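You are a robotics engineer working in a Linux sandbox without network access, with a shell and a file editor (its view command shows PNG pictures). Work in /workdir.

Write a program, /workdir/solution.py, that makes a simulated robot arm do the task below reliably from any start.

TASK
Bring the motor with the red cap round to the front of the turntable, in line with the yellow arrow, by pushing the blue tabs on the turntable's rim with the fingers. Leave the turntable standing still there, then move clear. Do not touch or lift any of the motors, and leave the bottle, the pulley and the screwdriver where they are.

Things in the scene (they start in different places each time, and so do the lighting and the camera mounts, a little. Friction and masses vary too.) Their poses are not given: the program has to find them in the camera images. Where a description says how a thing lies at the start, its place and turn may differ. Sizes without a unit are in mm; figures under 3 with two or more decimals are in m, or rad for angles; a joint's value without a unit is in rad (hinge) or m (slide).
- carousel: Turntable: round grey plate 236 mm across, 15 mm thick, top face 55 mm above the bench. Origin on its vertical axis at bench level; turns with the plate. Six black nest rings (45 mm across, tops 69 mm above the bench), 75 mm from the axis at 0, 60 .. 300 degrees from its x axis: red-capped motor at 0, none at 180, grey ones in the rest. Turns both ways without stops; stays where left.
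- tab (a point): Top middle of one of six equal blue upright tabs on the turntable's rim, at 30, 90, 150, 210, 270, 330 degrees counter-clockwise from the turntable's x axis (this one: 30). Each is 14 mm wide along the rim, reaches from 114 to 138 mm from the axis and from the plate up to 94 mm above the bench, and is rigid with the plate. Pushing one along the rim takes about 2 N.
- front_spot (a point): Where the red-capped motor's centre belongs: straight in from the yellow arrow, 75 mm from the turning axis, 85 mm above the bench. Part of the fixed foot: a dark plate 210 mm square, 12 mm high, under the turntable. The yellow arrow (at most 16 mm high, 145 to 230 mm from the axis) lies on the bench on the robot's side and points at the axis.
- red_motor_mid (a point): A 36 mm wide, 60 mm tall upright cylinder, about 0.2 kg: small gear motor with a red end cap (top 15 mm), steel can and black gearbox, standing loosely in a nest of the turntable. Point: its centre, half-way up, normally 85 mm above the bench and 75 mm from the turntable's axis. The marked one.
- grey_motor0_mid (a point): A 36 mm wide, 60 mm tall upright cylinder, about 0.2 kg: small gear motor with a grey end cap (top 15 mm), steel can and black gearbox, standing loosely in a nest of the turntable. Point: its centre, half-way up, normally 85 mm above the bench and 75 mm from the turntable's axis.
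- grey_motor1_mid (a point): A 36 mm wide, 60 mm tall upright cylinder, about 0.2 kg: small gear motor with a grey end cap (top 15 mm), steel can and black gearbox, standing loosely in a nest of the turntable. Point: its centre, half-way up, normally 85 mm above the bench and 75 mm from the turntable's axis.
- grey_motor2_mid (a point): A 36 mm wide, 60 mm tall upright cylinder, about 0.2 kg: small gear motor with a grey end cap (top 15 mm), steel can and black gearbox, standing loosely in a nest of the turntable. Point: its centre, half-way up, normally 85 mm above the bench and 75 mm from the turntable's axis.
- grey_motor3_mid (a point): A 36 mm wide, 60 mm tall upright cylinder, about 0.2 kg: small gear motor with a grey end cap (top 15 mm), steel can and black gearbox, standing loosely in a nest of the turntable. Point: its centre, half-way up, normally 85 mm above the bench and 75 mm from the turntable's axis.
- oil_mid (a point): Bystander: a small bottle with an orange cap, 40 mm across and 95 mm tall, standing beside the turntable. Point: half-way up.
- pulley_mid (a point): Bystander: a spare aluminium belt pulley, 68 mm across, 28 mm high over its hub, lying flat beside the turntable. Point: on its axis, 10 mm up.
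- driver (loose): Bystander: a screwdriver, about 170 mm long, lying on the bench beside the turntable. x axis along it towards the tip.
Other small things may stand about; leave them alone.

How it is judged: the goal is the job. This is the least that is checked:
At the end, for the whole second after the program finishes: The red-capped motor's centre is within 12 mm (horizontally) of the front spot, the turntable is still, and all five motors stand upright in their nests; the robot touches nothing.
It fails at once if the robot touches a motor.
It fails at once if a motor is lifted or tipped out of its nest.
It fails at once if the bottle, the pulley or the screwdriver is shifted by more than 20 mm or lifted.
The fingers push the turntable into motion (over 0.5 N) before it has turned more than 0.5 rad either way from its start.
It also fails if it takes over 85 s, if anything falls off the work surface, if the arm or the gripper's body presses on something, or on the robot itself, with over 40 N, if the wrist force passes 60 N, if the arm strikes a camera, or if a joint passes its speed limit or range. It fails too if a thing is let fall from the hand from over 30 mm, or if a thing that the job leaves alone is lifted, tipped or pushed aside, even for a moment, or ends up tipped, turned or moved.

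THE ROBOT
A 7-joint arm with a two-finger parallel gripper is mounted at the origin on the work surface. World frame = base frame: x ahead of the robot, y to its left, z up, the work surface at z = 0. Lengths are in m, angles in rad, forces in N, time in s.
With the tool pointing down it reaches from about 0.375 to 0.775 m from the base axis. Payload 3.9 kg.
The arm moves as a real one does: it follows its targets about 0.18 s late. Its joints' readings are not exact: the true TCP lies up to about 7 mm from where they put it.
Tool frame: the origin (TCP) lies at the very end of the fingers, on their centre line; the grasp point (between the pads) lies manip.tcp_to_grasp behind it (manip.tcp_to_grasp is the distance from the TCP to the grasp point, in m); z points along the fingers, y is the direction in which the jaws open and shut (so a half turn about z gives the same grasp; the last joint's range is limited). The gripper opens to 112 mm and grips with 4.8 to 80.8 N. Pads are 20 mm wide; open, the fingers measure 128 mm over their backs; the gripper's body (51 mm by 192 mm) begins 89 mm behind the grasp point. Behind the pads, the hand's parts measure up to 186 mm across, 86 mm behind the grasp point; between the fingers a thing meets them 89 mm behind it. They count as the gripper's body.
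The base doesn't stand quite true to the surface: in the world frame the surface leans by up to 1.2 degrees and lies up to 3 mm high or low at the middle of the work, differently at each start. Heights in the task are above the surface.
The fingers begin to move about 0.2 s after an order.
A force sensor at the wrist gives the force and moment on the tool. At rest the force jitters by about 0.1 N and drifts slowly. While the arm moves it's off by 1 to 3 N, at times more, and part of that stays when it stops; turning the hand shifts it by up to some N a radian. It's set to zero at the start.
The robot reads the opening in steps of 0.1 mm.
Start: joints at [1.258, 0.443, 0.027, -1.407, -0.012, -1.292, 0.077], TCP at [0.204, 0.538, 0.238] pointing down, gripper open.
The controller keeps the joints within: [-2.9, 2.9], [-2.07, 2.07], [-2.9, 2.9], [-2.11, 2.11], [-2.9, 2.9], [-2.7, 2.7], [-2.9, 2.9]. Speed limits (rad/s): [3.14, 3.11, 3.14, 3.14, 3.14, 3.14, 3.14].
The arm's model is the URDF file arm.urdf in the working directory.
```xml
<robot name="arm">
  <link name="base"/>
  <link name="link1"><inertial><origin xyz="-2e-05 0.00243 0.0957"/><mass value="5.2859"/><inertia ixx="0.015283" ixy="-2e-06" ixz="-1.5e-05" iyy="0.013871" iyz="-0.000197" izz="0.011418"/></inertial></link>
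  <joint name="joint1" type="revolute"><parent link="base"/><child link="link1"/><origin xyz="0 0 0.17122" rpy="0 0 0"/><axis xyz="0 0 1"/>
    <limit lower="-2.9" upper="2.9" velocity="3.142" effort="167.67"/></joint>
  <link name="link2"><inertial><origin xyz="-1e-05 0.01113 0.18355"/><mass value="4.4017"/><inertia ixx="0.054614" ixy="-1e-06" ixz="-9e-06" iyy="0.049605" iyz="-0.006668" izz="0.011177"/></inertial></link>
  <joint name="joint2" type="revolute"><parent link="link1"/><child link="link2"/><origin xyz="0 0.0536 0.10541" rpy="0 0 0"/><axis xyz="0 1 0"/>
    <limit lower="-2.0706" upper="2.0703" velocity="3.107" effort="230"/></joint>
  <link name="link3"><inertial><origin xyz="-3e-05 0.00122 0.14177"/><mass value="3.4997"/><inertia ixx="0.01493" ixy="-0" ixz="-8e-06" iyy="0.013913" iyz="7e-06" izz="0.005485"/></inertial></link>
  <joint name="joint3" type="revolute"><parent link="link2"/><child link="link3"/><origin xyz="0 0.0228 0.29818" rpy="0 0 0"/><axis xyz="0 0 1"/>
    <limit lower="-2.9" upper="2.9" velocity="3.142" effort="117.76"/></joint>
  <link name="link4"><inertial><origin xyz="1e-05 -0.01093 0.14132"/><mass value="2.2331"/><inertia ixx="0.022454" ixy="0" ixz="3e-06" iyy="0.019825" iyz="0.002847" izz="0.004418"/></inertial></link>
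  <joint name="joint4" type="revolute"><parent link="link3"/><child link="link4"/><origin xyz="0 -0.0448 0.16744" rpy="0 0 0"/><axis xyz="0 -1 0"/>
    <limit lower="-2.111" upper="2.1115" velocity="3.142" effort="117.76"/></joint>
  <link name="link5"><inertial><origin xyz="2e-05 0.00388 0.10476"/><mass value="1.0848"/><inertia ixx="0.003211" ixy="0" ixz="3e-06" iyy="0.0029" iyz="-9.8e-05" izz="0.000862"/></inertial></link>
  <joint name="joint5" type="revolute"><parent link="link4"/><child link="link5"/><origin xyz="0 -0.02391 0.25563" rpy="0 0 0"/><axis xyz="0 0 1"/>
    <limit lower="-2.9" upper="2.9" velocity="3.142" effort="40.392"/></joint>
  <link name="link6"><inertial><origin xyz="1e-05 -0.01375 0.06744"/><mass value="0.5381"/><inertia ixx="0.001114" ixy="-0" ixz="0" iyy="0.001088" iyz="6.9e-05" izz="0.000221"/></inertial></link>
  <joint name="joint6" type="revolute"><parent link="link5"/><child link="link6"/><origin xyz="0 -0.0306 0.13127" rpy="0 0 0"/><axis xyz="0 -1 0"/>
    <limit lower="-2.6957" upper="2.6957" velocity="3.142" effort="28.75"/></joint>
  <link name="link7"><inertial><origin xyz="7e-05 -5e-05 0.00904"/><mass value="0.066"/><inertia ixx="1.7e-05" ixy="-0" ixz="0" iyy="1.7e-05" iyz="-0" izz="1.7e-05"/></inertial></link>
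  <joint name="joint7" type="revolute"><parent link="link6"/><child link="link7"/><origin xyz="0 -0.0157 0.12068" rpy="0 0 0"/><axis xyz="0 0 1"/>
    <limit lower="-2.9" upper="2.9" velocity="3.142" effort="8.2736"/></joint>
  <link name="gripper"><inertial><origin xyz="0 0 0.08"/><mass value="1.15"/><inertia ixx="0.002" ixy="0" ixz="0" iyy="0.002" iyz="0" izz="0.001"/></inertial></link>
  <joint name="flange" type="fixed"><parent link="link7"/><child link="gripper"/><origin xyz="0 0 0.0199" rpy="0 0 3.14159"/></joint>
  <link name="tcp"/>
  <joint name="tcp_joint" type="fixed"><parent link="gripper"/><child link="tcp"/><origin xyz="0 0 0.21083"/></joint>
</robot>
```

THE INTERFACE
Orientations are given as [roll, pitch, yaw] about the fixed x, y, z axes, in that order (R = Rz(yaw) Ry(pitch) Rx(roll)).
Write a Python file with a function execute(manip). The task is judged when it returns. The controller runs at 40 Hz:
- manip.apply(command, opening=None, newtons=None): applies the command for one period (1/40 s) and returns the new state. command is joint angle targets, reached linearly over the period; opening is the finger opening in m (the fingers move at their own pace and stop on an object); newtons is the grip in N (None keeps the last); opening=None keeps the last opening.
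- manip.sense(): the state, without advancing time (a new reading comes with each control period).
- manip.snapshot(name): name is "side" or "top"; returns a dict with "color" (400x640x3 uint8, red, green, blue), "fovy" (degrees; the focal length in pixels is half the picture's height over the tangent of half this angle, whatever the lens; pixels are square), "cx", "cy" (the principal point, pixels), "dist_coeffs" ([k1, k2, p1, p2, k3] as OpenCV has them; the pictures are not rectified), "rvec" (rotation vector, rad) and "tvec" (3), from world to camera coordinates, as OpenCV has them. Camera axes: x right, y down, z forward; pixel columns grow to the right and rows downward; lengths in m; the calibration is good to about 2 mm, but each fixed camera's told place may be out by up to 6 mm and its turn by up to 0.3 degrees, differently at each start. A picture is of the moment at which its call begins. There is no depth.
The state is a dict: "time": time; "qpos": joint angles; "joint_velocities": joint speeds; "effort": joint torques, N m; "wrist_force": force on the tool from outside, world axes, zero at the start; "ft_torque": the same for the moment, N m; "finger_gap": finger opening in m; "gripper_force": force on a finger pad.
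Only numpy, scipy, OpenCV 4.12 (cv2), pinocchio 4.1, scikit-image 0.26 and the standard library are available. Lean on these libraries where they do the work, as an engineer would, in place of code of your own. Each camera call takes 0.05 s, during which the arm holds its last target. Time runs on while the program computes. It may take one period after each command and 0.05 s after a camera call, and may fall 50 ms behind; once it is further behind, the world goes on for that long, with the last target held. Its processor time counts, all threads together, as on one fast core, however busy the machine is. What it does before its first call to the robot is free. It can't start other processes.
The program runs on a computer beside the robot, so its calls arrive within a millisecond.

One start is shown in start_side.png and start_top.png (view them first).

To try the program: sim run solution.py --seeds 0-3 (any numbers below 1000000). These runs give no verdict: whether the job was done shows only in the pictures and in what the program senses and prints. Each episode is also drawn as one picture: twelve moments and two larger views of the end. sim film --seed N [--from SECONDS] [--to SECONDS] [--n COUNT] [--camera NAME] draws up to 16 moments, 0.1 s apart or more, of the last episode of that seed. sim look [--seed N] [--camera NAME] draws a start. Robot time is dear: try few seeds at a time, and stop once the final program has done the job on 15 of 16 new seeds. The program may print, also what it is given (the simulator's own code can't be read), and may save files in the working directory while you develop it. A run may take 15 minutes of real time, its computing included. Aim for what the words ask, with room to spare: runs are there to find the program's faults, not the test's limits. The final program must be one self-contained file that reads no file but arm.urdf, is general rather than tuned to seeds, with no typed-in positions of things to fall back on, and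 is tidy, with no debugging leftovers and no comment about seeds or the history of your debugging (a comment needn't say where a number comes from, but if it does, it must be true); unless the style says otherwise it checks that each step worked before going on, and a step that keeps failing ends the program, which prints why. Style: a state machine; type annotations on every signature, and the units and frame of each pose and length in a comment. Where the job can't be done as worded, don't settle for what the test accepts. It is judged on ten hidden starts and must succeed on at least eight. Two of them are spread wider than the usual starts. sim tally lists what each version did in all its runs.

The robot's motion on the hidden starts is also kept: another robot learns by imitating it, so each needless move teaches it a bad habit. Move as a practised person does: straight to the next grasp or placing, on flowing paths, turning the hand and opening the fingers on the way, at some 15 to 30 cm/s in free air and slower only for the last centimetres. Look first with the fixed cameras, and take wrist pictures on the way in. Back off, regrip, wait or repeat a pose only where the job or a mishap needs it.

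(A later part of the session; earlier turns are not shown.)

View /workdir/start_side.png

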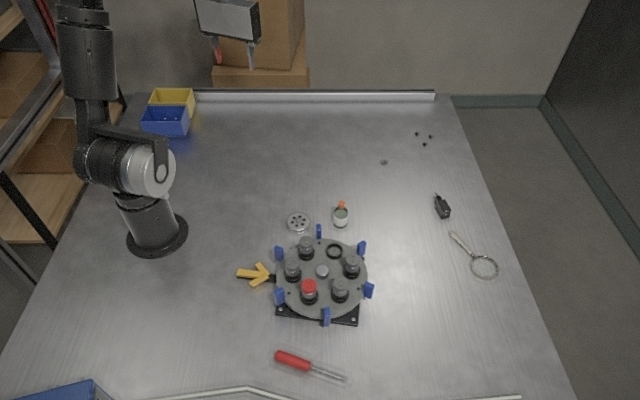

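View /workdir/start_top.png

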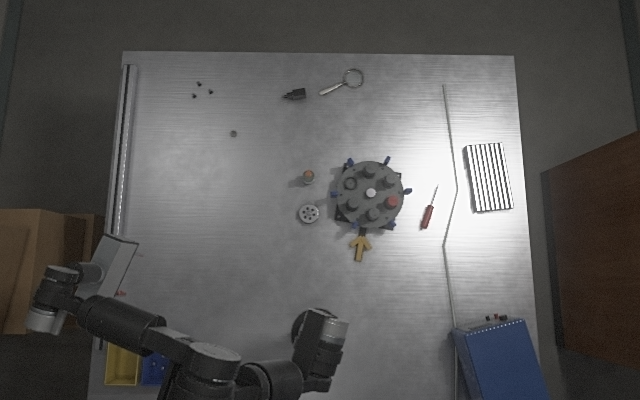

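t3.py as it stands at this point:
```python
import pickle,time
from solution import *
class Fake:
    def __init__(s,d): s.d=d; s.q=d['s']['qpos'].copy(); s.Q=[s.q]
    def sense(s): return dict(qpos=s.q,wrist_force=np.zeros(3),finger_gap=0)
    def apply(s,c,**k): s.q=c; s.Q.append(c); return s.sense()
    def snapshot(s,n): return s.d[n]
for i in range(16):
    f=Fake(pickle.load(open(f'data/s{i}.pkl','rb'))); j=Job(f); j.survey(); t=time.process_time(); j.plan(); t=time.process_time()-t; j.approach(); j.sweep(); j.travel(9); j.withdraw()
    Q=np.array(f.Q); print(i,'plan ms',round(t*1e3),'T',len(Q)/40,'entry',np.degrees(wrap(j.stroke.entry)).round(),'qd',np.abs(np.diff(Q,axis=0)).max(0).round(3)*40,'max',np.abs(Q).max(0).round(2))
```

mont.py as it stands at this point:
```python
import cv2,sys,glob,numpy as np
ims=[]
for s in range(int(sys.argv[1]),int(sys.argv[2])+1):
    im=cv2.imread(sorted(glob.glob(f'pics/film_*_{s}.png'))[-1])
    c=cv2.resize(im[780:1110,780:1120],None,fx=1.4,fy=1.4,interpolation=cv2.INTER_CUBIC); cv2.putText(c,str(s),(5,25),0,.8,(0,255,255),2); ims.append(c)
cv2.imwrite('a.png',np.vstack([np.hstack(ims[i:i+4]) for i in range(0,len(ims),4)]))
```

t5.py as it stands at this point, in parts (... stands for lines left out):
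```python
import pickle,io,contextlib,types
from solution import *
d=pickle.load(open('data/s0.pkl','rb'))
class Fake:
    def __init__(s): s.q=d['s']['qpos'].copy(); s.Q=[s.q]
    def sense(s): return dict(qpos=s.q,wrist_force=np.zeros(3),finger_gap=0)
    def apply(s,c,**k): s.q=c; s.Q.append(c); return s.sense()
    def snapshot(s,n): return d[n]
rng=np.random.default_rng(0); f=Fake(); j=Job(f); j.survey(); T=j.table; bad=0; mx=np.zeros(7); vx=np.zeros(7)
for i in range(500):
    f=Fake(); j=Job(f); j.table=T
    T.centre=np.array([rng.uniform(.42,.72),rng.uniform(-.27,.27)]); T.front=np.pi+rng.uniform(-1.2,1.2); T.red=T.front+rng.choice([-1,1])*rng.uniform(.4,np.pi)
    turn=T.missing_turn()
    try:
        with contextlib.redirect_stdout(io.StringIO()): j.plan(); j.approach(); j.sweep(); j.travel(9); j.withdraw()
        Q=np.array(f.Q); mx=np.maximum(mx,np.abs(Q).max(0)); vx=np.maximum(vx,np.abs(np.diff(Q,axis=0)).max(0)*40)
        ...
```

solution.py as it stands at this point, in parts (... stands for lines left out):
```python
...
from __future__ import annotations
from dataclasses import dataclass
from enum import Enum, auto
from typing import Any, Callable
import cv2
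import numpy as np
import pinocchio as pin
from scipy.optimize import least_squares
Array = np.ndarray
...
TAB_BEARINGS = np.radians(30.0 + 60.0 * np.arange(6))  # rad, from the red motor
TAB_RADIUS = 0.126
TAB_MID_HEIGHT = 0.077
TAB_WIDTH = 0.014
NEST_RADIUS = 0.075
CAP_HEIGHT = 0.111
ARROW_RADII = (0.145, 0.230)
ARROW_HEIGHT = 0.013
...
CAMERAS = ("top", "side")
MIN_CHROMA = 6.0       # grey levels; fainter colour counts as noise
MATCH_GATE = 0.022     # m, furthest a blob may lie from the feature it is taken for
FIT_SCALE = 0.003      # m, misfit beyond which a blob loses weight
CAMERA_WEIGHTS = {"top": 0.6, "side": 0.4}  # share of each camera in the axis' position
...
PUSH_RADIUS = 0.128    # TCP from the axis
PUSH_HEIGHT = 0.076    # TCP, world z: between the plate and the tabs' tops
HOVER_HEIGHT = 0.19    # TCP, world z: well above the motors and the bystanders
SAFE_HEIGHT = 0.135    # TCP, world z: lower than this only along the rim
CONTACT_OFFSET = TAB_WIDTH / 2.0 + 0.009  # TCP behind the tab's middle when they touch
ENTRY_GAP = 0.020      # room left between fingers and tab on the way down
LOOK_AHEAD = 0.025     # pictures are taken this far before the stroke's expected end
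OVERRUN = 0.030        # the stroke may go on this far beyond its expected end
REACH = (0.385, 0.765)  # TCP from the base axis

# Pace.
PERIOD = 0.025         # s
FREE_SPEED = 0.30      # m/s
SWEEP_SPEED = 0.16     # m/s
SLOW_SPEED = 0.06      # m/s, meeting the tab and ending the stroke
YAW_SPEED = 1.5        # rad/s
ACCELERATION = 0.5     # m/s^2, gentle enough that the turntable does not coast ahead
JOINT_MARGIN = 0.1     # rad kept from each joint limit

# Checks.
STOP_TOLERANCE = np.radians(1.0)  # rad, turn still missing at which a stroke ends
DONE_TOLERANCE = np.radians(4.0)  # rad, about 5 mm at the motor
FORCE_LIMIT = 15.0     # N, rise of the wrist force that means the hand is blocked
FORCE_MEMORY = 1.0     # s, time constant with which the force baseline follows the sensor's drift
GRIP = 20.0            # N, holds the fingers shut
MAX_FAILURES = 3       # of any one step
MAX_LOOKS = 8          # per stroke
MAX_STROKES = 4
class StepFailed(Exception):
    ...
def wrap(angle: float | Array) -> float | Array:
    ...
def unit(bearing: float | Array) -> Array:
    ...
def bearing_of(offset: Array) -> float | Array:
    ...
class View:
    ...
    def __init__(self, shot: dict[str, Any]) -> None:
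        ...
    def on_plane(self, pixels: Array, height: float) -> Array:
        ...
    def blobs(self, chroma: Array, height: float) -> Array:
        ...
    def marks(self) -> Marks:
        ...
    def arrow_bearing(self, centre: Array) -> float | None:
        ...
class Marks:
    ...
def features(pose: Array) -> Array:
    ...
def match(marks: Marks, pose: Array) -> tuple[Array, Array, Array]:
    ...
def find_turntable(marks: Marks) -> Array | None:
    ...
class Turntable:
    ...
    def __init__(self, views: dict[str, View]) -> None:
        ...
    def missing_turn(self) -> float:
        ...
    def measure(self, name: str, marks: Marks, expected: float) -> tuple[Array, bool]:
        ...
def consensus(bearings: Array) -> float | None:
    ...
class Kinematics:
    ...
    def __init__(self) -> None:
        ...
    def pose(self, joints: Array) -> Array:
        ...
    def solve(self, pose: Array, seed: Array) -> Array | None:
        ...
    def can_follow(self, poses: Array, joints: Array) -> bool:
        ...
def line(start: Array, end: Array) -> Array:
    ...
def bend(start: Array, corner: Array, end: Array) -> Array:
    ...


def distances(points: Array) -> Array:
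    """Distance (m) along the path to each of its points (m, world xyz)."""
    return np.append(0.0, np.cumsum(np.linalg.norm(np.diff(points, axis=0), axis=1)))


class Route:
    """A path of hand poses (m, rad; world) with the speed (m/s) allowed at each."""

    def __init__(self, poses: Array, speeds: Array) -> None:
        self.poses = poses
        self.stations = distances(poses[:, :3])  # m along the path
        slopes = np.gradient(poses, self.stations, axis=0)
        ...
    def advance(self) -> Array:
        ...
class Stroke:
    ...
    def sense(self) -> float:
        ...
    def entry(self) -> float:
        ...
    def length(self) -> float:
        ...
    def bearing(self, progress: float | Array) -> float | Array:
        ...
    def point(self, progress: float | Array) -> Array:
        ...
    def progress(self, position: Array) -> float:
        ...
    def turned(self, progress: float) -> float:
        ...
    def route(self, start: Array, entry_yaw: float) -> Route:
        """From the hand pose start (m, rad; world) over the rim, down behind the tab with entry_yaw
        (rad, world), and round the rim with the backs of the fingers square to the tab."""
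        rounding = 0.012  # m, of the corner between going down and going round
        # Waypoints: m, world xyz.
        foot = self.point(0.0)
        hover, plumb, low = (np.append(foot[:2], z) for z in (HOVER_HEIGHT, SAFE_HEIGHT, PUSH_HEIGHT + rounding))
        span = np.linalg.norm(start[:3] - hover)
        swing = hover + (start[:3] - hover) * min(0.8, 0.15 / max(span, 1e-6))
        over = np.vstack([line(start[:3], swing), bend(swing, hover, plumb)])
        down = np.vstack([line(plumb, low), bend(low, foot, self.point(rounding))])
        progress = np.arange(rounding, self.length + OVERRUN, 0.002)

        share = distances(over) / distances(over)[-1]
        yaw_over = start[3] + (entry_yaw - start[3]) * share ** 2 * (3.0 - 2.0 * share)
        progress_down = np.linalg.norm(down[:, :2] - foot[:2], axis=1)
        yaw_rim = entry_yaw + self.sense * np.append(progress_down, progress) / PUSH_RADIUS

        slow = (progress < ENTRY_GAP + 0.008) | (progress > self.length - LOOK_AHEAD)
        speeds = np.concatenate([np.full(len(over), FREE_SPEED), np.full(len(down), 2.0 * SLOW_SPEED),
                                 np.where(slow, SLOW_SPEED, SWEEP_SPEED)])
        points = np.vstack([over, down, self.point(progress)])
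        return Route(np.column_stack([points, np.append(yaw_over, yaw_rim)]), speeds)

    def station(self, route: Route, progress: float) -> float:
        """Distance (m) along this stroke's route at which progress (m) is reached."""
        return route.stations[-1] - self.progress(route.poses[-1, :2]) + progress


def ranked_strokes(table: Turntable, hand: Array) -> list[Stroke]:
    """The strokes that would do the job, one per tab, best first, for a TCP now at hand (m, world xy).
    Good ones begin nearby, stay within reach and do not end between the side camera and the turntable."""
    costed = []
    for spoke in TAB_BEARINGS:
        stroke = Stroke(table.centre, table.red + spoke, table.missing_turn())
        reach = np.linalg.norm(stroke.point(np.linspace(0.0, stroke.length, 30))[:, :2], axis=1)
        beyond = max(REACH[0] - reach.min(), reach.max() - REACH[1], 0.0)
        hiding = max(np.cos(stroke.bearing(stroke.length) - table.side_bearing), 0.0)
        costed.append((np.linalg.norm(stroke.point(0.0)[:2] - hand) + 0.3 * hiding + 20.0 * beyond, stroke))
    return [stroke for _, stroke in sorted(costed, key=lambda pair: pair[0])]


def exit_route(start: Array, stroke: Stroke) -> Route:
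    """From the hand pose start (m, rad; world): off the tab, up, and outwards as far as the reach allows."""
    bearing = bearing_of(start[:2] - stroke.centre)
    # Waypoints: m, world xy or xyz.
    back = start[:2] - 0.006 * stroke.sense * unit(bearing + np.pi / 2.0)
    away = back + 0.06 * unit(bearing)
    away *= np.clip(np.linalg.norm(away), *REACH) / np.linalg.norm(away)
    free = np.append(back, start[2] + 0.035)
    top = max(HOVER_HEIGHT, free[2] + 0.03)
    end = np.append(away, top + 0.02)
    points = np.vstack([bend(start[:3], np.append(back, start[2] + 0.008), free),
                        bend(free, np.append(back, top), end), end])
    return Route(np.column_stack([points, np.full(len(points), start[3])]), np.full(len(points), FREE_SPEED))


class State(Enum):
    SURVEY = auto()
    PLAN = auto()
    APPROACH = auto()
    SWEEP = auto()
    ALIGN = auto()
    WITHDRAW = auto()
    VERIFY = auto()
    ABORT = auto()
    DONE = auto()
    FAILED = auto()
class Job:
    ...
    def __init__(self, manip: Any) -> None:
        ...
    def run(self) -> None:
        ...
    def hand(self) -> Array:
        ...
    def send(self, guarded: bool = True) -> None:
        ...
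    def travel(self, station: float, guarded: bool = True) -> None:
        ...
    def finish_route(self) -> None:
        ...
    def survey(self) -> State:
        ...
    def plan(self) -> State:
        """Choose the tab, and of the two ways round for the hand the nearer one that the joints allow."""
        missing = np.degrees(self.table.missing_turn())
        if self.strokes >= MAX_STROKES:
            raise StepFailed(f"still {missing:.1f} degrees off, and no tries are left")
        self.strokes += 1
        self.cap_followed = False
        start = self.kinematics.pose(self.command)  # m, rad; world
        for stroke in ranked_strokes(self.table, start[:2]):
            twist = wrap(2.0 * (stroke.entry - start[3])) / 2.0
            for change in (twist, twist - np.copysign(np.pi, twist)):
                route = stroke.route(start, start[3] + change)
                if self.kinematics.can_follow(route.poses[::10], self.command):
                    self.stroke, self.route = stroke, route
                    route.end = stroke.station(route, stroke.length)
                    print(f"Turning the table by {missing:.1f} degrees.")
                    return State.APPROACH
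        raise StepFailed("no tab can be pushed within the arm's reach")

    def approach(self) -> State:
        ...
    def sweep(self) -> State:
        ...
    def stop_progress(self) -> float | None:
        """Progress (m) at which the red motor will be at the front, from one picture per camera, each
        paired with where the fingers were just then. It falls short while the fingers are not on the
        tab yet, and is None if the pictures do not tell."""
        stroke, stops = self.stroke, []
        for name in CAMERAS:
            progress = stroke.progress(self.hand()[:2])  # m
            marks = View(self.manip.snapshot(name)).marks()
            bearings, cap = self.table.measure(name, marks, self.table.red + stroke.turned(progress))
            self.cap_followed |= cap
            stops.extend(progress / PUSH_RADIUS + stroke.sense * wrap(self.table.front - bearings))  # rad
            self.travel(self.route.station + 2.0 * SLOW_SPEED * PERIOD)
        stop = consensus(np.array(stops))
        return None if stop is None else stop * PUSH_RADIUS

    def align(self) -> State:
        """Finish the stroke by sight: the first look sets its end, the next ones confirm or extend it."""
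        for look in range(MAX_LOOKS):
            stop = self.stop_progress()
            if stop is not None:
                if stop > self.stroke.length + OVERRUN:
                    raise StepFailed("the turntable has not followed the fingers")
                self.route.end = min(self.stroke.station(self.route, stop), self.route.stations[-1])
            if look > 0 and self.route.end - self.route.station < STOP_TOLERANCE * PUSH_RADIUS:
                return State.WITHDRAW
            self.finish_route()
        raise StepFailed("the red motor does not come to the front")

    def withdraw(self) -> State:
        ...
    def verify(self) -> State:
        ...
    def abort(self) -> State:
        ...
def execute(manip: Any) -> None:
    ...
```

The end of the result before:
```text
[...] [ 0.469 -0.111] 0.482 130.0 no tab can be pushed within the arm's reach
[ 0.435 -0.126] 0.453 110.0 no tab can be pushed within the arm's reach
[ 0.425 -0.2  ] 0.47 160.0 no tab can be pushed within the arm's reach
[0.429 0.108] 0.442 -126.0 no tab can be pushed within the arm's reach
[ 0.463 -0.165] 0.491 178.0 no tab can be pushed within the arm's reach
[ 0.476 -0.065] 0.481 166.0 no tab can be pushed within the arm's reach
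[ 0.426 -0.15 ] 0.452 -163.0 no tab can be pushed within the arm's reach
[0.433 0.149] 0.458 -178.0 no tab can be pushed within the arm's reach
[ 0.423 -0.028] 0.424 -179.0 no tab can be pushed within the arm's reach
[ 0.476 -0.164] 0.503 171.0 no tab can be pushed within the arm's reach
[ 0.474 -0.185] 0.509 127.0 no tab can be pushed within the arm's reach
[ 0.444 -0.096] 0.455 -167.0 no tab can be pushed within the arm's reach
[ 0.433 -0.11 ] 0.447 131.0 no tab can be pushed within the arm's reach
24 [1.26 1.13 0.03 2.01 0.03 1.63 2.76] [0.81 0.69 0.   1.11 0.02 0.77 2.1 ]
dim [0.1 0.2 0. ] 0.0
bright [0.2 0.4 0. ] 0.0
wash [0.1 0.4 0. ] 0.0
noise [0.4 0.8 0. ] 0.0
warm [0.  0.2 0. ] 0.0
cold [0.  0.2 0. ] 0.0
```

```bash
cd /workdir; python - <<'E'
s=open('solution.py').read()
def rep(a,b):
    global s
    assert s.count(a)==1,a
    s=s.replace(a,b)
rep('''class Route:''','''def bowed(points: Array) -> Array:
    """The path (m, world xyz), its middle bowed outwards if it would pass too near the robot's base."""
    bulge = np.sin(np.pi * distances(points) / distances(points)[-1]) ** 2
    shortfall = REACH[0] - np.linalg.norm(points[:, :2], axis=1)  # m
    depth = max(np.max(shortfall / np.maximum(bulge, 0.2)), 0.0)  # m
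    outwards = np.insert(unit(bearing_of(points)), 2, 0.0, axis=1)
    return points + depth * bulge[:, None] * outwards


class Route:''')
rep("over = np.vstack([line(start[:3], swing), bend(swing, hover, plumb)])","over = bowed(np.vstack([line(start[:3], swing), bend(swing, hover, plumb)]))")
open('solution.py','w').write(s)
E
sed -i 's/range(500)/range(1500)/; /^# degraded/,$d' t5.py; python t5.py
```

```text
[0.425 0.139] 0.447 169.0 no tab can be pushed within the arm's reach
[0.446 0.113] 0.46 148.0 no tab can be pushed within the arm's reach
[0.425 0.043] 0.428 176.0 no tab can be pushed within the arm's reach
[ 0.424 -0.009] 0.424 -164.0 no tab can be pushed within the arm's reach
[0.428 0.09 ] 0.438 148.0 no tab can be pushed within the arm's reach
[ 0.465 -0.223] 0.515 163.0 no tab can be pushed within the arm's reach
[0.427 0.085] 0.436 -158.0 no tab can be pushed within the arm's reach
[ 0.446 -0.028] 0.446 -157.0 no tab can be pushed within the arm's reach
[ 0.425 -0.2  ] 0.47 160.0 no tab can be pushed within the arm's reach
[0.429 0.108] 0.442 -126.0 no tab can be pushed within the arm's reach
[ 0.463 -0.165] 0.491 178.0 no tab can be pushed within the arm's reach
[ 0.476 -0.065] 0.481 166.0 no tab can be pushed within the arm's reach
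[ 0.426 -0.15 ] 0.452 -163.0 no tab can be pushed within the arm's reach
[0.433 0.149] 0.458 -178.0 no tab can be pushed within the arm's reach
[ 0.423 -0.028] 0.424 -179.0 no tab can be pushed within the arm's reach
[ 0.476 -0.164] 0.503 171.0 no tab can be pushed within the arm's reach
[ 0.444 -0.096] 0.455 -167.0 no tab can be pushed within the arm's reach
[ 0.433 -0.11 ] 0.447 131.0 no tab can be pushed within the arm's reach
[ 0.712 -0.232] 0.749 178.0 no tab can be pushed within the arm's reach
[ 0.426 -0.012] 0.426 151.0 no tab can be pushed within the arm's reach
[ 0.462 -0.089] 0.47 172.0 no tab can be pushed within the arm's reach
[ 0.441 -0.144] 0.464 161.0 no tab can be pushed within the arm's reach
[ 0.443 -0.025] 0.444 -163.0 no tab can be pushed within the arm's reach
[ 0.474 -0.08 ] 0.481 152.0 no tab can be pushed within the arm's reach
[ 0.45  -0.033] 0.451 154.0 no tab can be pushed within the arm's reach
[0.459 0.142] 0.48 179.0 no tab can be pushed within the arm's reach
[0.436 0.108] 0.449 -168.0 no tab can be pushed within the arm's reach
[ 0.443 -0.031] 0.444 -155.0 no tab can be pushed within the arm's reach
[0.437 0.138] 0.458 -168.0 no tab can be pushed within the arm's reach
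[ 0.506 -0.135] 0.523 165.0 no tab can be pushed within the arm's reach
[0.449 0.008] 0.449 160.0 no tab can be pushed within the arm's reach
[0.436 0.008] 0.436 -175.0 no tab can be pushed within the arm's reach
[ 0.444 -0.077] 0.451 180.0 no tab can be pushed within the arm's reach
[0.429 0.019] 0.429 149.0 no tab can be pushed within the arm's reach
34 [1.26 1.13 0.03 2.02 0.03 1.63 2.77] [0.78 0.69 0.   1.11 0.02 0.77 2.1 ]
```

```bash
cd /workdir; cat > t6.py <<'E'
import pickle
from solution import *
K=Kinematics(); q0=pickle.load(open('data/s0.pkl','rb'))['s']['qpos']; st=K.pose(q0); print(st)
for z in (.076,.135,.19,.21):
    print(z,[(r,(lambda q:None if q is None else round(q[3],2))(K.solve(np.array([r*np.cos(1.2),r*np.sin(1.2),z,st[3]]),q0))) for r in (.35,.36,.37,.38,.39,.4,.41,.78,.8,.82)])
for c,turn in (([.506,-.135],165),([.446,-.028],-157)):
  for tab in range(-180,180,30):
    s=Stroke(np.array(c),np.radians(tab),np.radians(turn)); tw=wrap(2*(s.entry-st[3]))/2; out=[]
    for ch in (tw,tw-np.pi,tw+np.pi):
        r=s.route(st,st[3]+ch); q=q0; Q=[]
        for p in r.poses[::10]:
            q=K.solve(p,q); Q.append(q)
        Q=np.array(Q); out.append('q4 %.2f q7 %.2f..%.2f'%(Q[:,3].min(),Q[:,6].min(),Q[:,6].max()))
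    print(tab,out)
E
python t6.py | sed 's/np.float64//g'
```

```text
[0.20333574 0.53745826 0.23782689 1.20908114]
0.076 [(0.35, (-2.24)), (0.36, (-2.22)), (0.37, (-2.19)), (0.38, (-2.17)), (0.39, (-2.14)), (0.4, (-2.12)), (0.41, (-2.09)), (0.78, (-0.76)), (0.8, (-0.62)), (0.82, (-0.44))]
0.135 [(0.35, (-2.17)), (0.36, (-2.15)), (0.37, (-2.12)), (0.38, (-2.1)), (0.39, (-2.07)), (0.4, (-2.05)), (0.41, (-2.02)), (0.78, (-0.67)), (0.8, (-0.51)), (0.82, (-0.27))]
0.19 [(0.35, (-2.08)), (0.36, (-2.06)), (0.37, (-2.04)), (0.38, (-2.02)), (0.39, (-1.99)), (0.4, (-1.97)), (0.41, (-1.94)), (0.78, (-0.54)), (0.8, (-0.33)), (0.82, None)]
0.21 [(0.35, (-2.05)), (0.36, (-2.03)), (0.37, (-2.0)), (0.38, (-1.98)), (0.39, (-1.96)), (0.4, (-1.94)), (0.41, (-1.91)), (0.78, (-0.48)), (0.8, (-0.21)), (0.82, None)]
-180 ['q4 -2.13 q7 -3.14..0.29', 'q4 -2.13 q7 0.00..3.28', 'q4 -2.13 q7 -6.28..0.08']
-150 ['q4 -2.07 q7 -3.53..0.08', 'q4 -2.07 q7 -0.39..2.60', 'q4 -2.07 q7 -6.68..0.08']
-120 ['q4 -1.98 q7 -3.94..0.08', 'q4 -1.98 q7 -0.80..1.98', 'q4 -1.98 q7 -7.09..0.08']
-90 ['q4 -1.97 q7 -4.48..0.08', 'q4 -1.97 q7 -1.34..1.44', 'q4 -1.97 q7 -7.62..0.08']
-60 ['q4 -1.95 q7 -4.98..0.08', 'q4 -1.95 q7 -1.84..0.97', 'q4 -1.95 q7 -8.12..0.08']
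-30 ['q4 -2.09 q7 -5.63..0.08', 'q4 -2.09 q7 -2.49..0.53', 'q4 -2.09 q7 -8.77..0.08']
0 ['q4 -2.13 q7 -3.11..0.13', 'q4 -2.13 q7 0.04..3.23', 'q4 -2.13 q7 -6.25..0.08']
30 ['q4 -2.13 q7 -3.73..0.08', 'q4 -2.13 q7 -0.58..2.81', 'q4 -2.13 q7 -6.87..0.08']
60 ['q4 -2.13 q7 -4.39..0.08', 'q4 -2.13 q7 -1.25..2.38', 'q4 -2.13 q7 -7.53..0.08']
90 ['q4 -2.13 q7 -4.92..0.08', 'q4 -2.13 q7 -1.78..1.92', 'q4 -2.13 q7 -8.06..0.08']
120 ['q4 -2.13 q7 -5.35..0.08', 'q4 -2.13 q7 -2.21..1.41', 'q4 -2.13 q7 -8.49..0.08']
150 ['q4 -2.13 q7 -5.87..0.08', 'q4 -2.13 q7 -2.73..0.85', 'q4 -2.13 q7 -9.01..0.08']
-180 ['q4 -2.32 q7 -0.35..2.85', 'q4 -2.32 q7 0.03..5.99', 'q4 -2.32 q7 -3.50..0.08']
-150 ['q4 -2.32 q7 -1.02..2.42', 'q4 -2.32 q7 0.05..5.56', 'q4 -2.32 q7 -4.16..0.08']
-120 ['q4 -2.32 q7 -1.58..2.07', 'q4 -2.32 q7 0.06..5.21', 'q4 -2.32 q7 -4.72..0.08']
-90 ['q4 -2.32 q7 -2.07..1.56', 'q4 -2.32 q7 0.05..4.70', 'q4 -2.32 q7 -5.21..0.08']
-60 ['q4 -2.32 q7 -2.51..0.86', 'q4 -2.32 q7 0.03..4.00', 'q4 -2.32 q7 -5.65..0.08']
-30 ['q4 -2.32 q7 0.00..3.48', 'q4 -2.32 q7 0.06..6.62', 'q4 -2.32 q7 -2.92..0.34']
0 ['q4 -2.28 q7 -0.19..2.71', 'q4 -2.28 q7 0.06..5.85', 'q4 -2.28 q7 -3.33..0.08']
30 ['q4 -2.17 q7 -0.60..2.11', 'q4 -2.17 q7 0.06..5.25', 'q4 -2.17 q7 -3.74..0.08']
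60 ['q4 -1.99 q7 -1.04..1.53', 'q4 -1.99 q7 0.06..4.67', 'q4 -1.99 q7 -4.18..0.08']
90 ['q4 -2.05 q7 -1.52..0.98', 'q4 -2.05 q7 0.06..4.12', 'q4 -2.05 q7 -4.67..0.08']
120 ['q4 -2.21 q7 -2.09..0.60', 'q4 -2.21 q7 0.04..3.74', 'q4 -2.21 q7 -5.23..0.08']
150 ['q4 -2.30 q7 -0.01..3.29', 'q4 -2.30 q7 0.04..6.43', 'q4 -2.30 q7 -2.77..0.15']
```

```bash
cd /workdir; python - <<'E'
s=open('solution.py').read()
def rep(a,b):
    global s
    assert s.count(a)==1,a
    s=s.replace(a,b)
rep("REACH = (0.385, 0.765)  # TCP from the base axis","REACH = (0.425, 0.765)  # TCP from the base axis; this low, the elbow's limit sets the near end")
rep("JOINT_MARGIN = 0.1     #","JOINT_MARGIN = 0.05    #")
a=s.index("def ranked_strokes("); b=s.index("def exit_route(")
s=s[:a]+'''def ranked_strokes(table: Turntable, hand: Array) -> list[Stroke]:
    """Strokes to try, best first, for a TCP now at hand (m, world xy): the whole turn the short way, then
    the long way if that is not much longer, then half of it. Among the tabs, good ones are nearby, stay
    within reach and do not end between the side camera and the turntable."""
    def cost(stroke: Stroke) -> float:
        """Distance to the entry plus penalties, m."""
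        reach = np.linalg.norm(stroke.point(np.linspace(0.0, stroke.length, 30))[:, :2], axis=1)
        beyond = max(REACH[0] - reach.min(), reach.max() - REACH[1], 0.0)
        hiding = max(np.cos(stroke.bearing(stroke.length) - table.side_bearing), 0.0)
        return np.linalg.norm(stroke.point(0.0)[:2] - hand) + 0.3 * hiding + 20.0 * beyond

    short = table.missing_turn()                   # rad
    long = short - np.copysign(2.0 * np.pi, short)  # rad
    turns = [short, long, short / 2.0] if abs(long) < np.radians(215.0) else [short, short / 2.0]
    return [stroke for turn in turns
            for stroke in sorted((Stroke(table.centre, table.red + spoke, turn) for spoke in TAB_BEARINGS), key=cost)]


'''+s[b:]
rep('''        missing = np.degrees(self.table.missing_turn())
        if self.strokes >= MAX_STROKES:
            raise StepFailed(f"still {missing:.1f} degrees off, and no tries are left")''','''        if self.strokes >= MAX_STROKES:
            raise StepFailed(f"the red motor is not at the front after {self.strokes} strokes")''')
rep("by {missing:.1f} degrees.","by {np.degrees(stroke.turn):.1f} degrees.")
rep("stroke.sense * wrap(self.table.front - bearings))  # rad","stroke.sense * wrap(goal - bearings))  # rad")
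rep("        stroke, stops = self.stroke, []\n","        stroke, stops = self.stroke, []\n        goal = self.table.red + stroke.turn  # rad, world bearing of the red motor\n")
rep("Progress (m) at which the red motor will be at the front, from","Progress (m) at which the stroke's turn will be complete, from")
rep("the red motor does not come to the front","the turntable does not complete its turn")
rep("    short = table.missing_turn()                   # rad","    short = table.missing_turn()                    # rad")
open('solution.py','w').write(s)
E
sed -i 's/^        Q=np.array(f.Q); mx/        if abs(j.stroke.turn-turn)>.01: print("alt",T.centre.round(2),np.degrees([turn,j.stroke.turn]).round())\n&/; s/>2.06 or/>2.07 or/' t5.py; python t5.py; python t3.py | grep plan | cut -c1-50
```

```text
alt [0.43 0.04] [176.  88.]
alt [ 0.42 -0.01] [-164.  -82.]
alt [ 0.46 -0.22] [ 163. -197.]
alt [0.43 0.09] [-158.  -79.]
alt [ 0.45 -0.03] [-157.  -78.]
alt [ 0.43 -0.2 ] [ 160. -200.]
alt [ 0.46 -0.17] [ 178. -182.]
alt [ 0.43 -0.15] [-163.  -82.]
alt [0.43 0.15] [-178.  182.]
alt [ 0.42 -0.03] [-179.  -90.]
alt [ 0.48 -0.16] [ 171. -189.]
alt [ 0.71 -0.23] [ 178. -182.]
alt [ 0.46 -0.09] [ 172. -188.]
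alt [ 0.44 -0.14] [161.  80.]
alt [ 0.45 -0.03] [154.  77.]
alt [0.46 0.14] [ 179. -181.]
alt [ 0.44 -0.03] [-155.  -77.]
alt [0.44 0.01] [-175.  -87.]
alt [ 0.44 -0.08] [180.  90.]
alt [0.43 0.02] [149.  75.]
0 [1.26 1.13 0.03 2.06 0.03 1.63 2.85] [0.71 0.81 0.   1.39 0.02 0.77 2.15]
0 plan ms 12 T 6.875 entry 176.0 qd [0.72 0.36 0. 
1 plan ms 5 T 6.6 entry 139.0 qd [0.64 0.32 0.   0
2 plan ms 5 T 5.675 entry 105.0 qd [0.72 0.32 0.  
3 plan ms 5 T 6.175 entry 135.0 qd [0.72 0.32 0.  
4 plan ms 4 T 5.675 entry 108.0 qd [0.56 0.32 0.  
5 plan ms 4 T 5.375 entry 94.0 qd [0.64 0.28 0.   
6 plan ms 4 T 6.225 entry 116.0 qd [0.64 0.28 0.  
7 plan ms 4 T 6.0 entry 45.0 qd [0.52 0.44 0.   0.
8 plan ms 4 T 6.225 entry 136.0 qd [0.64 0.28 0.  
9 plan ms 8 T 5.9 entry 90.0 qd [0.6  0.4  0.   0.
10 plan ms 8 T 6.325 entry 74.0 qd [0.56 0.44 0.  
11 plan ms 4 T 5.45 entry 140.0 qd [0.68 0.28 0.  
12 plan ms 4 T 5.4 entry 163.0 qd [0.6  0.28 0.   
13 plan ms 4 T 4.85 entry 142.0 qd [0.64 0.28 0.  
14 plan ms 17 T 6.5 entry -178.0 qd [0.68 0.32 0. 
15 plan ms 8 T 6.125 entry 162.0 qd [0.6  0.4  0.
```

```bash
cd /workdir; sed -n '1,72p;335,440p' solution.py; awk 'length>120' solution.py; sim run solution.py --seeds 200-207 | grep -v drawn
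```

```text
"""Turn the turntable by one of its tabs until the red-capped motor faces the yellow arrow.

The fixed cameras find the turntable and the arrow. The shut fingers come down behind a tab and
sweep it round the rim in one stroke; pictures taken near the end say where the stroke must stop.

Units are m, rad, s and N. "World" is the robot's base frame. A bearing is an angle about world z,
counter-clockwise from world x. A hand pose is [x, y, z (m), yaw (rad)] of the TCP in the world,
with the fingers pointing down; yaw is the bearing of the tool's x axis.
"""
from __future__ import annotations

from dataclasses import dataclass
from enum import Enum, auto
from typing import Any, Callable

import cv2
import numpy as np
import pinocchio as pin
from scipy.optimize import least_squares

Array = np.ndarray
cv2.setNumThreads(1)

# The turntable: lengths in m, radii from its axis, heights above the bench.
TAB_BEARINGS = np.radians(30.0 + 60.0 * np.arange(6))  # rad, from the red motor
TAB_RADIUS = 0.126
TAB_MID_HEIGHT = 0.077
TAB_WIDTH = 0.014
NEST_RADIUS = 0.075
CAP_HEIGHT = 0.111
ARROW_RADII = (0.145, 0.230)
ARROW_HEIGHT = 0.013

# Vision.
CAMERAS = ("top", "side")
MIN_CHROMA = 6.0       # grey levels; fainter colour counts as noise
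MATCH_GATE = 0.022     # m, furthest a blob may lie from the feature it is taken for
FIT_SCALE = 0.003      # m, misfit beyond which a blob loses weight
CAMERA_WEIGHTS = {"top": 0.6, "side": 0.4}  # share of each camera in the axis' position

# The stroke: lengths in m, along the rim where not said otherwise.
PUSH_RADIUS = 0.128    # TCP from the axis
PUSH_HEIGHT = 0.076    # TCP, world z: between the plate and the tabs' tops
HOVER_HEIGHT = 0.19    # TCP, world z: well above the motors and the bystanders
SAFE_HEIGHT = 0.135    # TCP, world z: lower than this only along the rim
CONTACT_OFFSET = TAB_WIDTH / 2.0 + 0.009  # TCP behind the tab's middle when they touch
ENTRY_GAP = 0.020      # room left between fingers and tab on the way down
LOOK_AHEAD = 0.025     # pictures are taken this far before the stroke's expected end
OVERRUN = 0.030        # the stroke may go on this far beyond its expected end
REACH = (0.425, 0.765)  # TCP from the base axis; this low, the elbow's limit sets the near end

# Pace.
PERIOD = 0.025         # s
FREE_SPEED = 0.30      # m/s
SWEEP_SPEED = 0.16     # m/s
SLOW_SPEED = 0.06      # m/s, meeting the tab and ending the stroke
YAW_SPEED = 1.5        # rad/s
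ACCELERATION = 0.5     # m/s^2, gentle enough that the turntable does not coast ahead
JOINT_MARGIN = 0.05    # rad kept from each joint limit

# Checks.
STOP_TOLERANCE = np.radians(1.0)  # rad, turn still missing at which a stroke ends
DONE_TOLERANCE = np.radians(4.0)  # rad, about 5 mm at the motor
FORCE_LIMIT = 15.0     # N, rise of the wrist force that means the hand is blocked
FORCE_MEMORY = 1.0     # s, time constant with which the force baseline follows the sensor's drift
GRIP = 20.0            # N, holds the fingers shut
MAX_FAILURES = 3       # of any one step
MAX_LOOKS = 8          # per stroke
MAX_STROKES = 4


class StepFailed(Exception):

    def advance(self) -> Array:
        """Go on by one period; the hand pose (m, rad; world) to command."""
        left = max(self.end - self.station, 0.0)
        allowed = min(np.interp(self.station, self.stations, self.speeds), np.sqrt(2.0 * ACCELERATION * left))
        self.speed = min(self.speed + ACCELERATION * PERIOD, allowed)
        self.station += min(self.speed * PERIOD, left)
        return np.array([np.interp(self.station, self.stations, column) for column in self.poses.T])


@dataclass
class Stroke:
    """One push along the rim. Its progress is the distance (m) the TCP has come round from entry."""
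    centre: Array  # m, world xy of the turntable's axis
    tab: float     # rad, world bearing of the tab before the push
    turn: float    # rad, counter-clockwise

    @property
    def sense(self) -> float:
        """+1 for a counter-clockwise push, -1 for a clockwise one."""
        return float(np.copysign(1.0, self.turn))

    @property
    def entry(self) -> float:
        """World bearing (rad) at which the fingers come down."""
        return self.tab - self.sense * (CONTACT_OFFSET + ENTRY_GAP) / PUSH_RADIUS

    @property
    def length(self) -> float:
        """Progress (m) at which the push is expected to end."""
        return ENTRY_GAP + abs(self.turn) * PUSH_RADIUS

    def bearing(self, progress: float | Array) -> float | Array:
        """World bearing (rad) of the TCP from the axis at progress (m)."""
        return self.entry + self.sense * progress / PUSH_RADIUS

    def point(self, progress: float | Array) -> Array:
        """World xyz (m) of the TCP at progress (m)."""
        flat = self.centre + PUSH_RADIUS * unit(self.bearing(progress))
        return np.insert(flat, 2, PUSH_HEIGHT, axis=-1)

    def progress(self, position: Array) -> float:
        """Progress (m) of a TCP at position (m, world xy)."""
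        middle = self.length / 2.0
        return middle + self.sense * PUSH_RADIUS * wrap(bearing_of(position - self.centre) - self.bearing(middle))

    def turned(self, progress: float) -> float:
        """How far (rad, counter-clockwise) the turntable should have turned at progress (m)."""
        return self.sense * max(progress - ENTRY_GAP, 0.0) / PUSH_RADIUS

    def route(self, start: Array, entry_yaw: float) -> Route:
        """From the hand pose start (m, rad; world) over the rim, down behind the tab with entry_yaw
        (rad, world), and round the rim with the backs of the fingers square to the tab."""
        rounding = 0.012  # m, of the corner between going down and going round
        # Waypoints: m, world xyz.
        foot = self.point(0.0)
        hover, plumb, low = (np.append(foot[:2], z) for z in (HOVER_HEIGHT, SAFE_HEIGHT, PUSH_HEIGHT + rounding))
        span = np.linalg.norm(start[:3] - hover)
        swing = hover + (start[:3] - hover) * min(0.8, 0.15 / max(span, 1e-6))
        over = bowed(np.vstack([line(start[:3], swing), bend(swing, hover, plumb)]))
        down = np.vstack([line(plumb, low), bend(low, foot, self.point(rounding))])
        progress = np.arange(rounding, self.length + OVERRUN, 0.002)

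        share = distances(over) / distances(over)[-1]
        yaw_over = start[3] + (entry_yaw - start[3]) * share ** 2 * (3.0 - 2.0 * share)
        progress_down = np.linalg.norm(down[:, :2] - foot[:2], axis=1)
        yaw_rim = entry_yaw + self.sense * np.append(progress_down, progress) / PUSH_RADIUS

        slow = (progress < ENTRY_GAP + 0.008) | (progress > self.length - LOOK_AHEAD)
        speeds = np.concatenate([np.full(len(over), FREE_SPEED), np.full(len(down), 2.0 * SLOW_SPEED),
                                 np.where(slow, SLOW_SPEED, SWEEP_SPEED)])
        points = np.vstack([over, down, self.point(progress)])
        return Route(np.column_stack([points, np.append(yaw_over, yaw_rim)]), speeds)

    def station(self, route: Route, progress: float) -> float:
        """Distance (m) along this stroke's route at which progress (m) is reached."""
        return route.stations[-1] - self.progress(route.poses[-1, :2]) + progress


def ranked_strokes(table: Turntable, hand: Array) -> list[Stroke]:
    """Strokes to try, best first, for a TCP now at hand (m, world xy): the whole turn the short way, then
    the long way if that is not much longer, then half of it. Among the tabs, good ones are nearby, stay
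    within reach and do not end between the side camera and the turntable."""
    def cost(stroke: Stroke) -> float:
        """Distance to the entry plus penalties, m."""
        reach = np.linalg.norm(stroke.point(np.linspace(0.0, stroke.length, 30))[:, :2], axis=1)
        beyond = max(REACH[0] - reach.min(), reach.max() - REACH[1], 0.0)
        hiding = max(np.cos(stroke.bearing(stroke.length) - table.side_bearing), 0.0)
        return np.linalg.norm(stroke.point(0.0)[:2] - hand) + 0.3 * hiding + 20.0 * beyond

    short = table.missing_turn()                    # rad
    long = short - np.copysign(2.0 * np.pi, short)  # rad
    turns = [short, long, short / 2.0] if abs(long) < np.radians(215.0) else [short, short / 2.0]
    return [stroke for turn in turns
            for stroke in sorted((Stroke(table.centre, table.red + spoke, turn) for spoke in TAB_BEARINGS), key=cost)]


def exit_route(start: Array, stroke: Stroke) -> Route:
    """From the hand pose start (m, rad; world): off the tab, up, and outwards as far as the reach allows."""
    bearing = bearing_of(start[:2] - stroke.centre)
    # Waypoints: m, world xy or xyz.
    back = start[:2] - 0.006 * stroke.sense * unit(bearing + np.pi / 2.0)
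    away = back + 0.06 * unit(bearing)
    away *= np.clip(np.linalg.norm(away), *REACH) / np.linalg.norm(away)
    free = np.append(back, start[2] + 0.035)
    top = max(HOVER_HEIGHT, free[2] + 0.03)
seed 200: ran (8.22 s)
  peaks (forces smoothed over 0.04 s; joint_speed as a share of its limit): {'wrist_N': 3.79, 'joint_speed': 0.49}
  printed:
    Turning the table by -144.7 degrees.
    The red motor is 1.0 mm from the front spot.
    Done: the red motor is at the front.
seed 201: ran (8.7 s)
  peaks (forces smoothed over 0.04 s; joint_speed as a share of its limit): {'wrist_N': 3.79, 'joint_speed': 0.51}
  printed:
    Turning the table by 167.6 degrees.
    The red motor is 1.1 mm from the front spot.
    Done: the red motor is at the front.
seed 202: ran (7.95 s)
  peaks (forces smoothed over 0.04 s; joint_speed as a share of its limit): {'wrist_N': 3.4, 'joint_speed': 0.41}
  printed:
    Turning the table by 86.1 degrees.
    The red motor is 0.0 mm from the front spot.
    Done: the red motor is at the front.
seed 203: ran (8.7 s)
  peaks (forces smoothed over 0.04 s; joint_speed as a share of its limit): {'wrist_N': 4.3, 'joint_speed': 0.5}
  printed:
    Turning the table by -163.0 degrees.
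    The red motor is 2.9 mm from the front spot.
    Done: the red motor is at the front.
seed 204: ran (7.85 s)
  peaks (forces smoothed over 0.04 s; joint_speed as a share of its limit): {'wrist_N': 3.21, 'joint_speed': 0.62}
  printed:
    Turning the table by -116.1 degrees.
    The red motor is 0.1 mm from the front spot.
    Done: the red motor is at the front.
seed 205: ran (7.77 s)
  peaks (forces smoothed over 0.04 s; joint_speed as a share of its limit): {'wrist_N': 3.13, 'joint_speed': 0.35}
  printed:
    Turning the table by -66.9 degrees.
    The red motor is 1.7 mm from the front spot.
    Done: the red motor is at the front.
seed 206: ran (7.67 s)
  peaks (forces smoothed over 0.04 s; joint_speed as a share of its limit): {'wrist_N': 3.31, 'joint_speed': 0.42}
  printed:
    Turning the table by 79.2 degrees.
    The red motor is 0.6 mm from the front spot.
    Done: the red motor is at the front.
seed 207: ran (7.97 s)
  peaks (forces smoothed over 0.04 s; joint_speed as a share of its limit): {'wrist_N': 3.75, 'joint_speed': 0.35}
  printed:
    Turning the table by -119.8 degrees.
    The red motor is 0.8 mm from the front spot.
    Done: the red motor is at the front.
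8 run
```

```bash
cd /workdir; sim run solution.py --seeds 208-215 | grep -v drawn; python mont.py 200 215; sim tally | tail -2
```

View /workdir/a.png

```text
seed 208: ran (6.87 s)
  peaks (forces smoothed over 0.04 s; joint_speed as a share of its limit): {'wrist_N': 3.64, 'joint_speed': 0.44}
  printed:
    Turning the table by 55.1 degrees.
    The red motor is 0.2 mm from the front spot.
    Done: the red motor is at the front.
seed 209: ran (9.07 s)
  peaks (forces smoothed over 0.04 s; joint_speed as a share of its limit): {'wrist_N': 3.71, 'joint_speed': 0.34}
  printed:
    Turning the table by 121.7 degrees.
    The red motor is 1.9 mm from the front spot.
    Done: the red motor is at the front.
seed 210: ran (8.47 s)
  peaks (forces smoothed over 0.04 s; joint_speed as a share of its limit): {'wrist_N': 3.8, 'joint_speed': 0.34}
  printed:
    Turning the table by -169.1 degrees.
    The red motor is 0.5 mm from the front spot.
    Done: the red motor is at the front.
seed 211: ran (9.62 s)
  peaks (forces smoothed over 0.04 s; joint_speed as a share of its limit): {'wrist_N': 4.07, 'joint_speed': 0.34}
  printed:
    Turning the table by 162.1 degrees.
    The red motor is 1.0 mm from the front spot.
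    Done: the red motor is at the front.
seed 212: ran (9.2 s)
  peaks (forces smoothed over 0.04 s; joint_speed as a share of its limit): {'wrist_N': 3.8, 'joint_speed': 0.44}
  printed:
    Turning the table by 142.5 degrees.
    The red motor is 1.1 mm from the front spot.
    Done: the red motor is at the front.
seed 213: ran (7.45 s)
  peaks (forces smoothed over 0.04 s; joint_speed as a share of its limit): {'wrist_N': 3.6, 'joint_speed': 0.35}
  printed:
    Turning the table by -64.3 degrees.
    The red motor is 0.6 mm from the front spot.
    Done: the red motor is at the front.
seed 214: ran (7.27 s)
  peaks (forces smoothed over 0.04 s; joint_speed as a share of its limit): {'wrist_N': 3.82, 'joint_speed': 0.53}
  printed:
    Turning the table by -46.0 degrees.
    The red motor is 0.3 mm from the front spot.
    Done: the red motor is at the front.
seed 215: ran (8.75 s)
  peaks (forces smoothed over 0.04 s; joint_speed as a share of its limit): {'wrist_N': 4.63, 'joint_speed': 0.51}
  printed:
    Turning the table by 157.7 degrees.
    The red motor is 1.4 mm from the front spot.
    Done: the red motor is at the front.
8 run
version 5, solution.py: 8 runs, on seeds 100-107; peak wrist force 4 N, highest fall 0 mm, largest shift of a thing to be left alone 0 mm
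version 6, solution.py as it stands: 16 runs, on seeds 200-215; peak wrist force 5 N, highest fall 0 mm, largest shift of a thing to be left alone 0 mm
```

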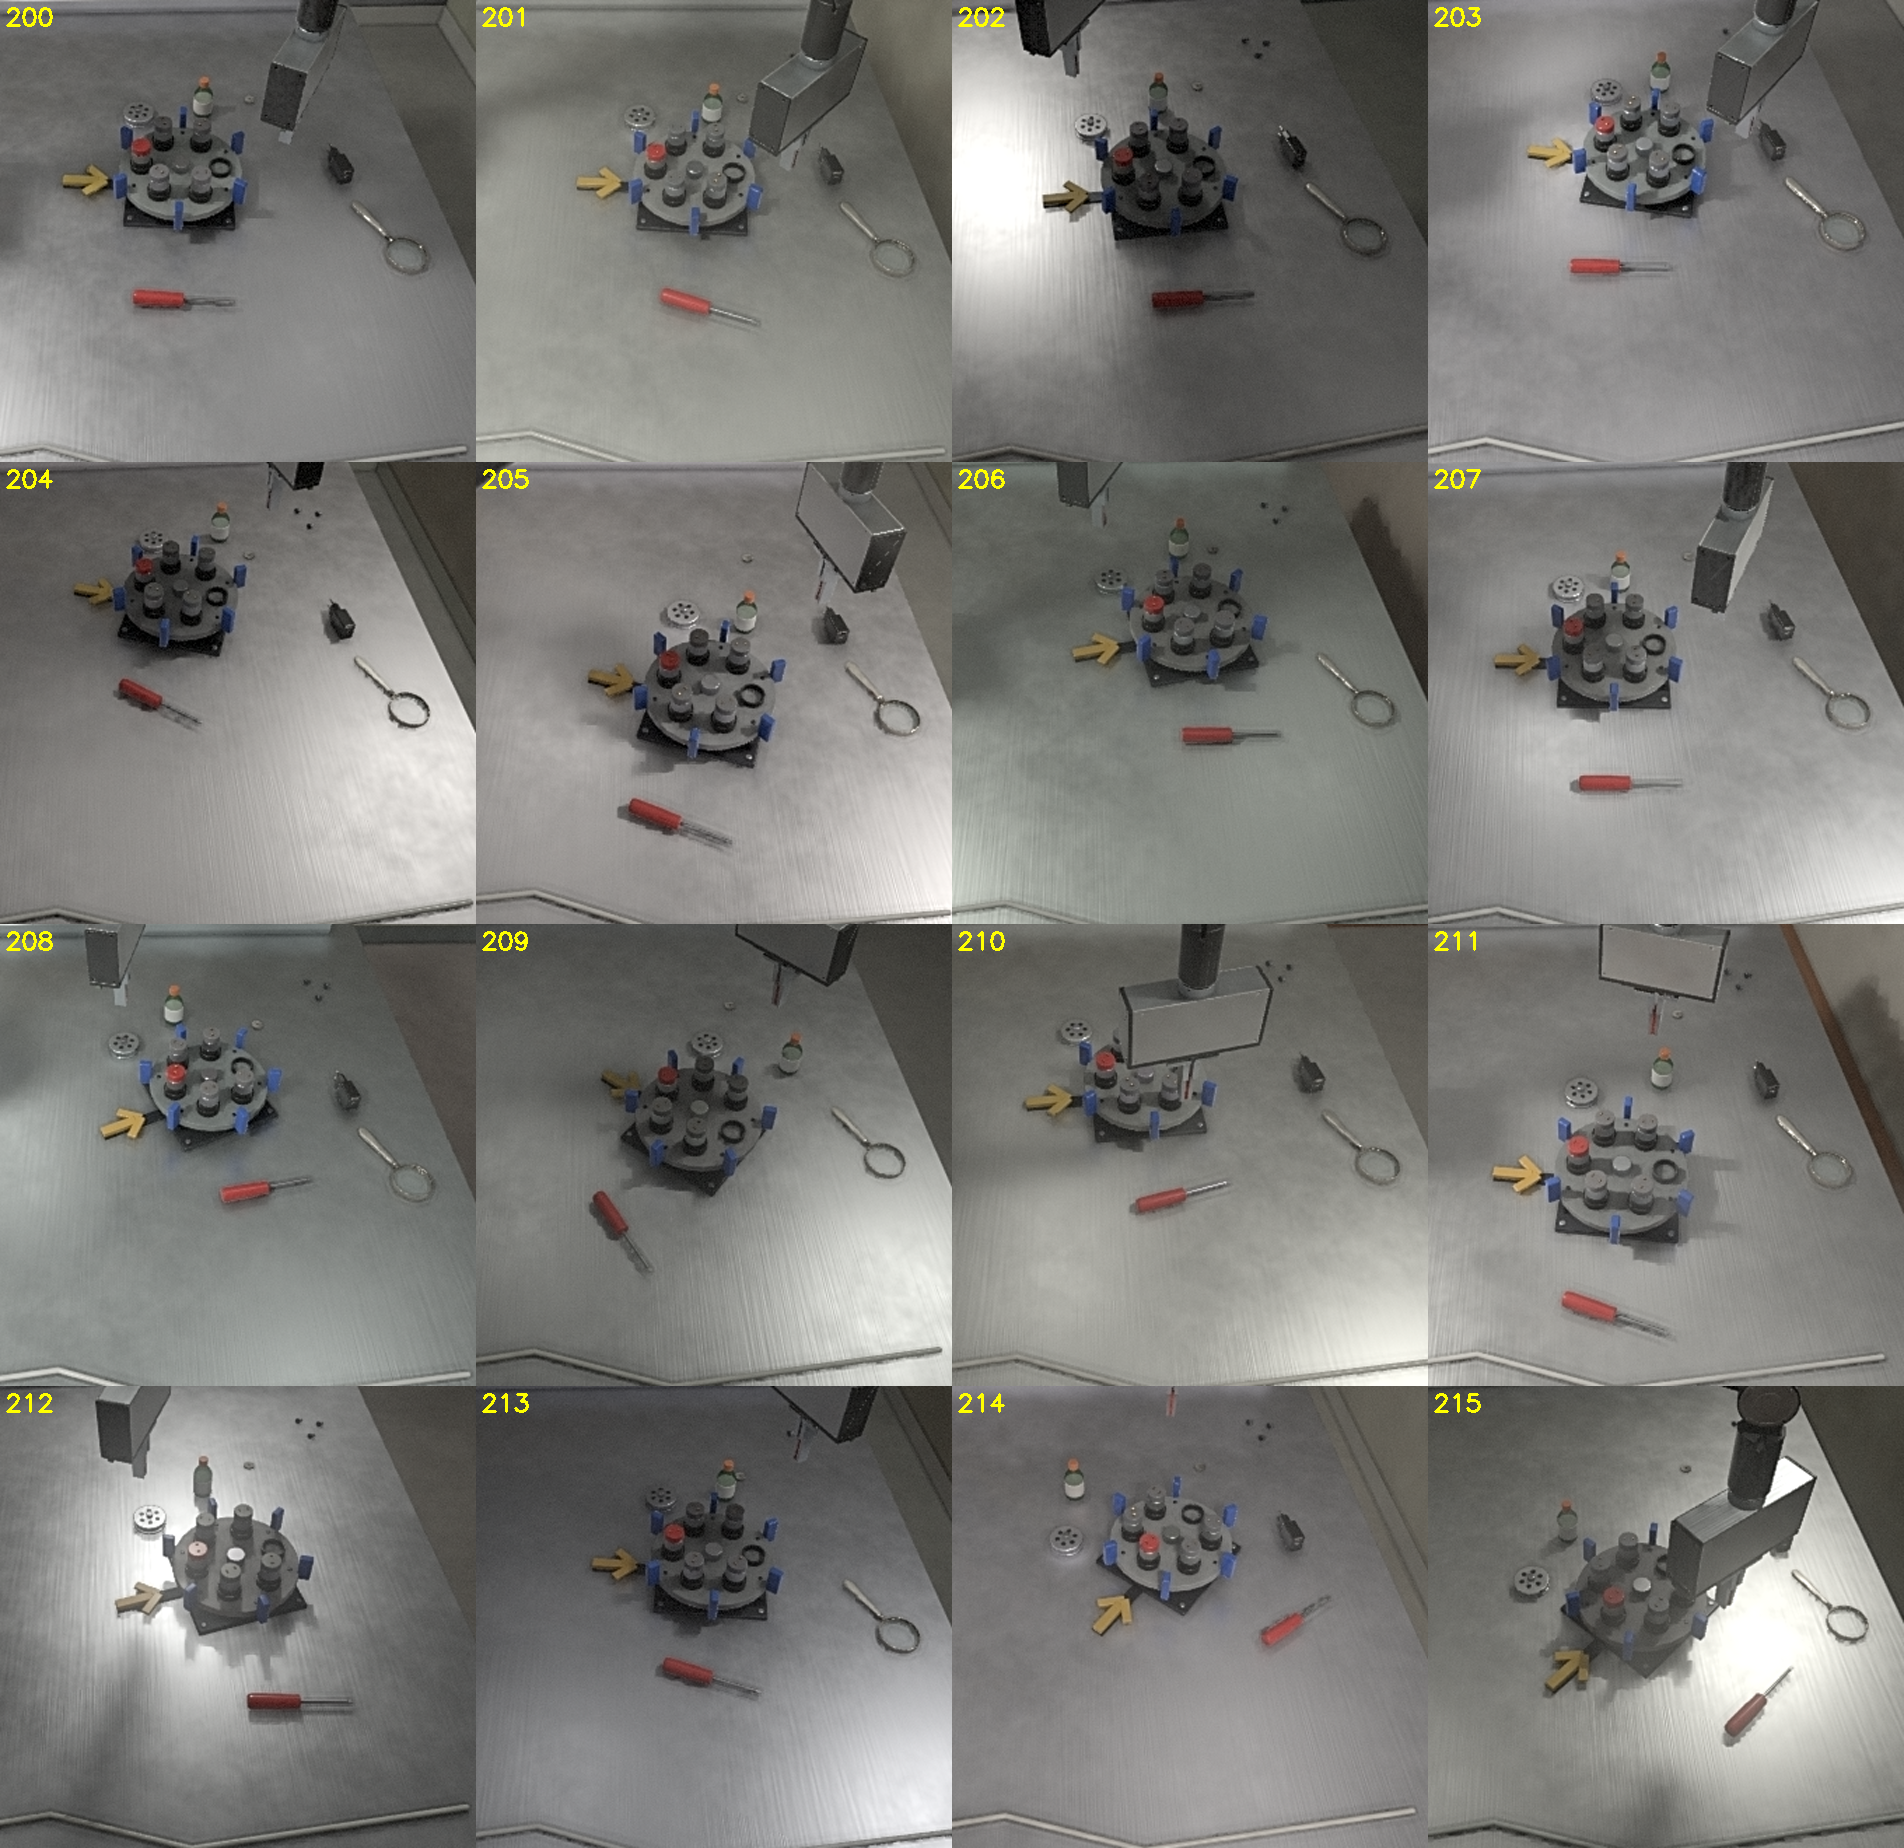

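```bash
cd /workdir; rm -rf data __pycache__ t?.py dbg*.py mkdbg.py grab.py vis.py mont.py log a.png b.png m_*.png; ls; sim tally | tail -1
```

```text
arm.urdf
pics
solution.py
start_side.png
start_top.png
version 6, solution.py as it stands: 16 runs, on seeds 200-215; peak wrist force 5 N, highest fall 0 mm, largest shift of a thing to be left alone 0 mm
```

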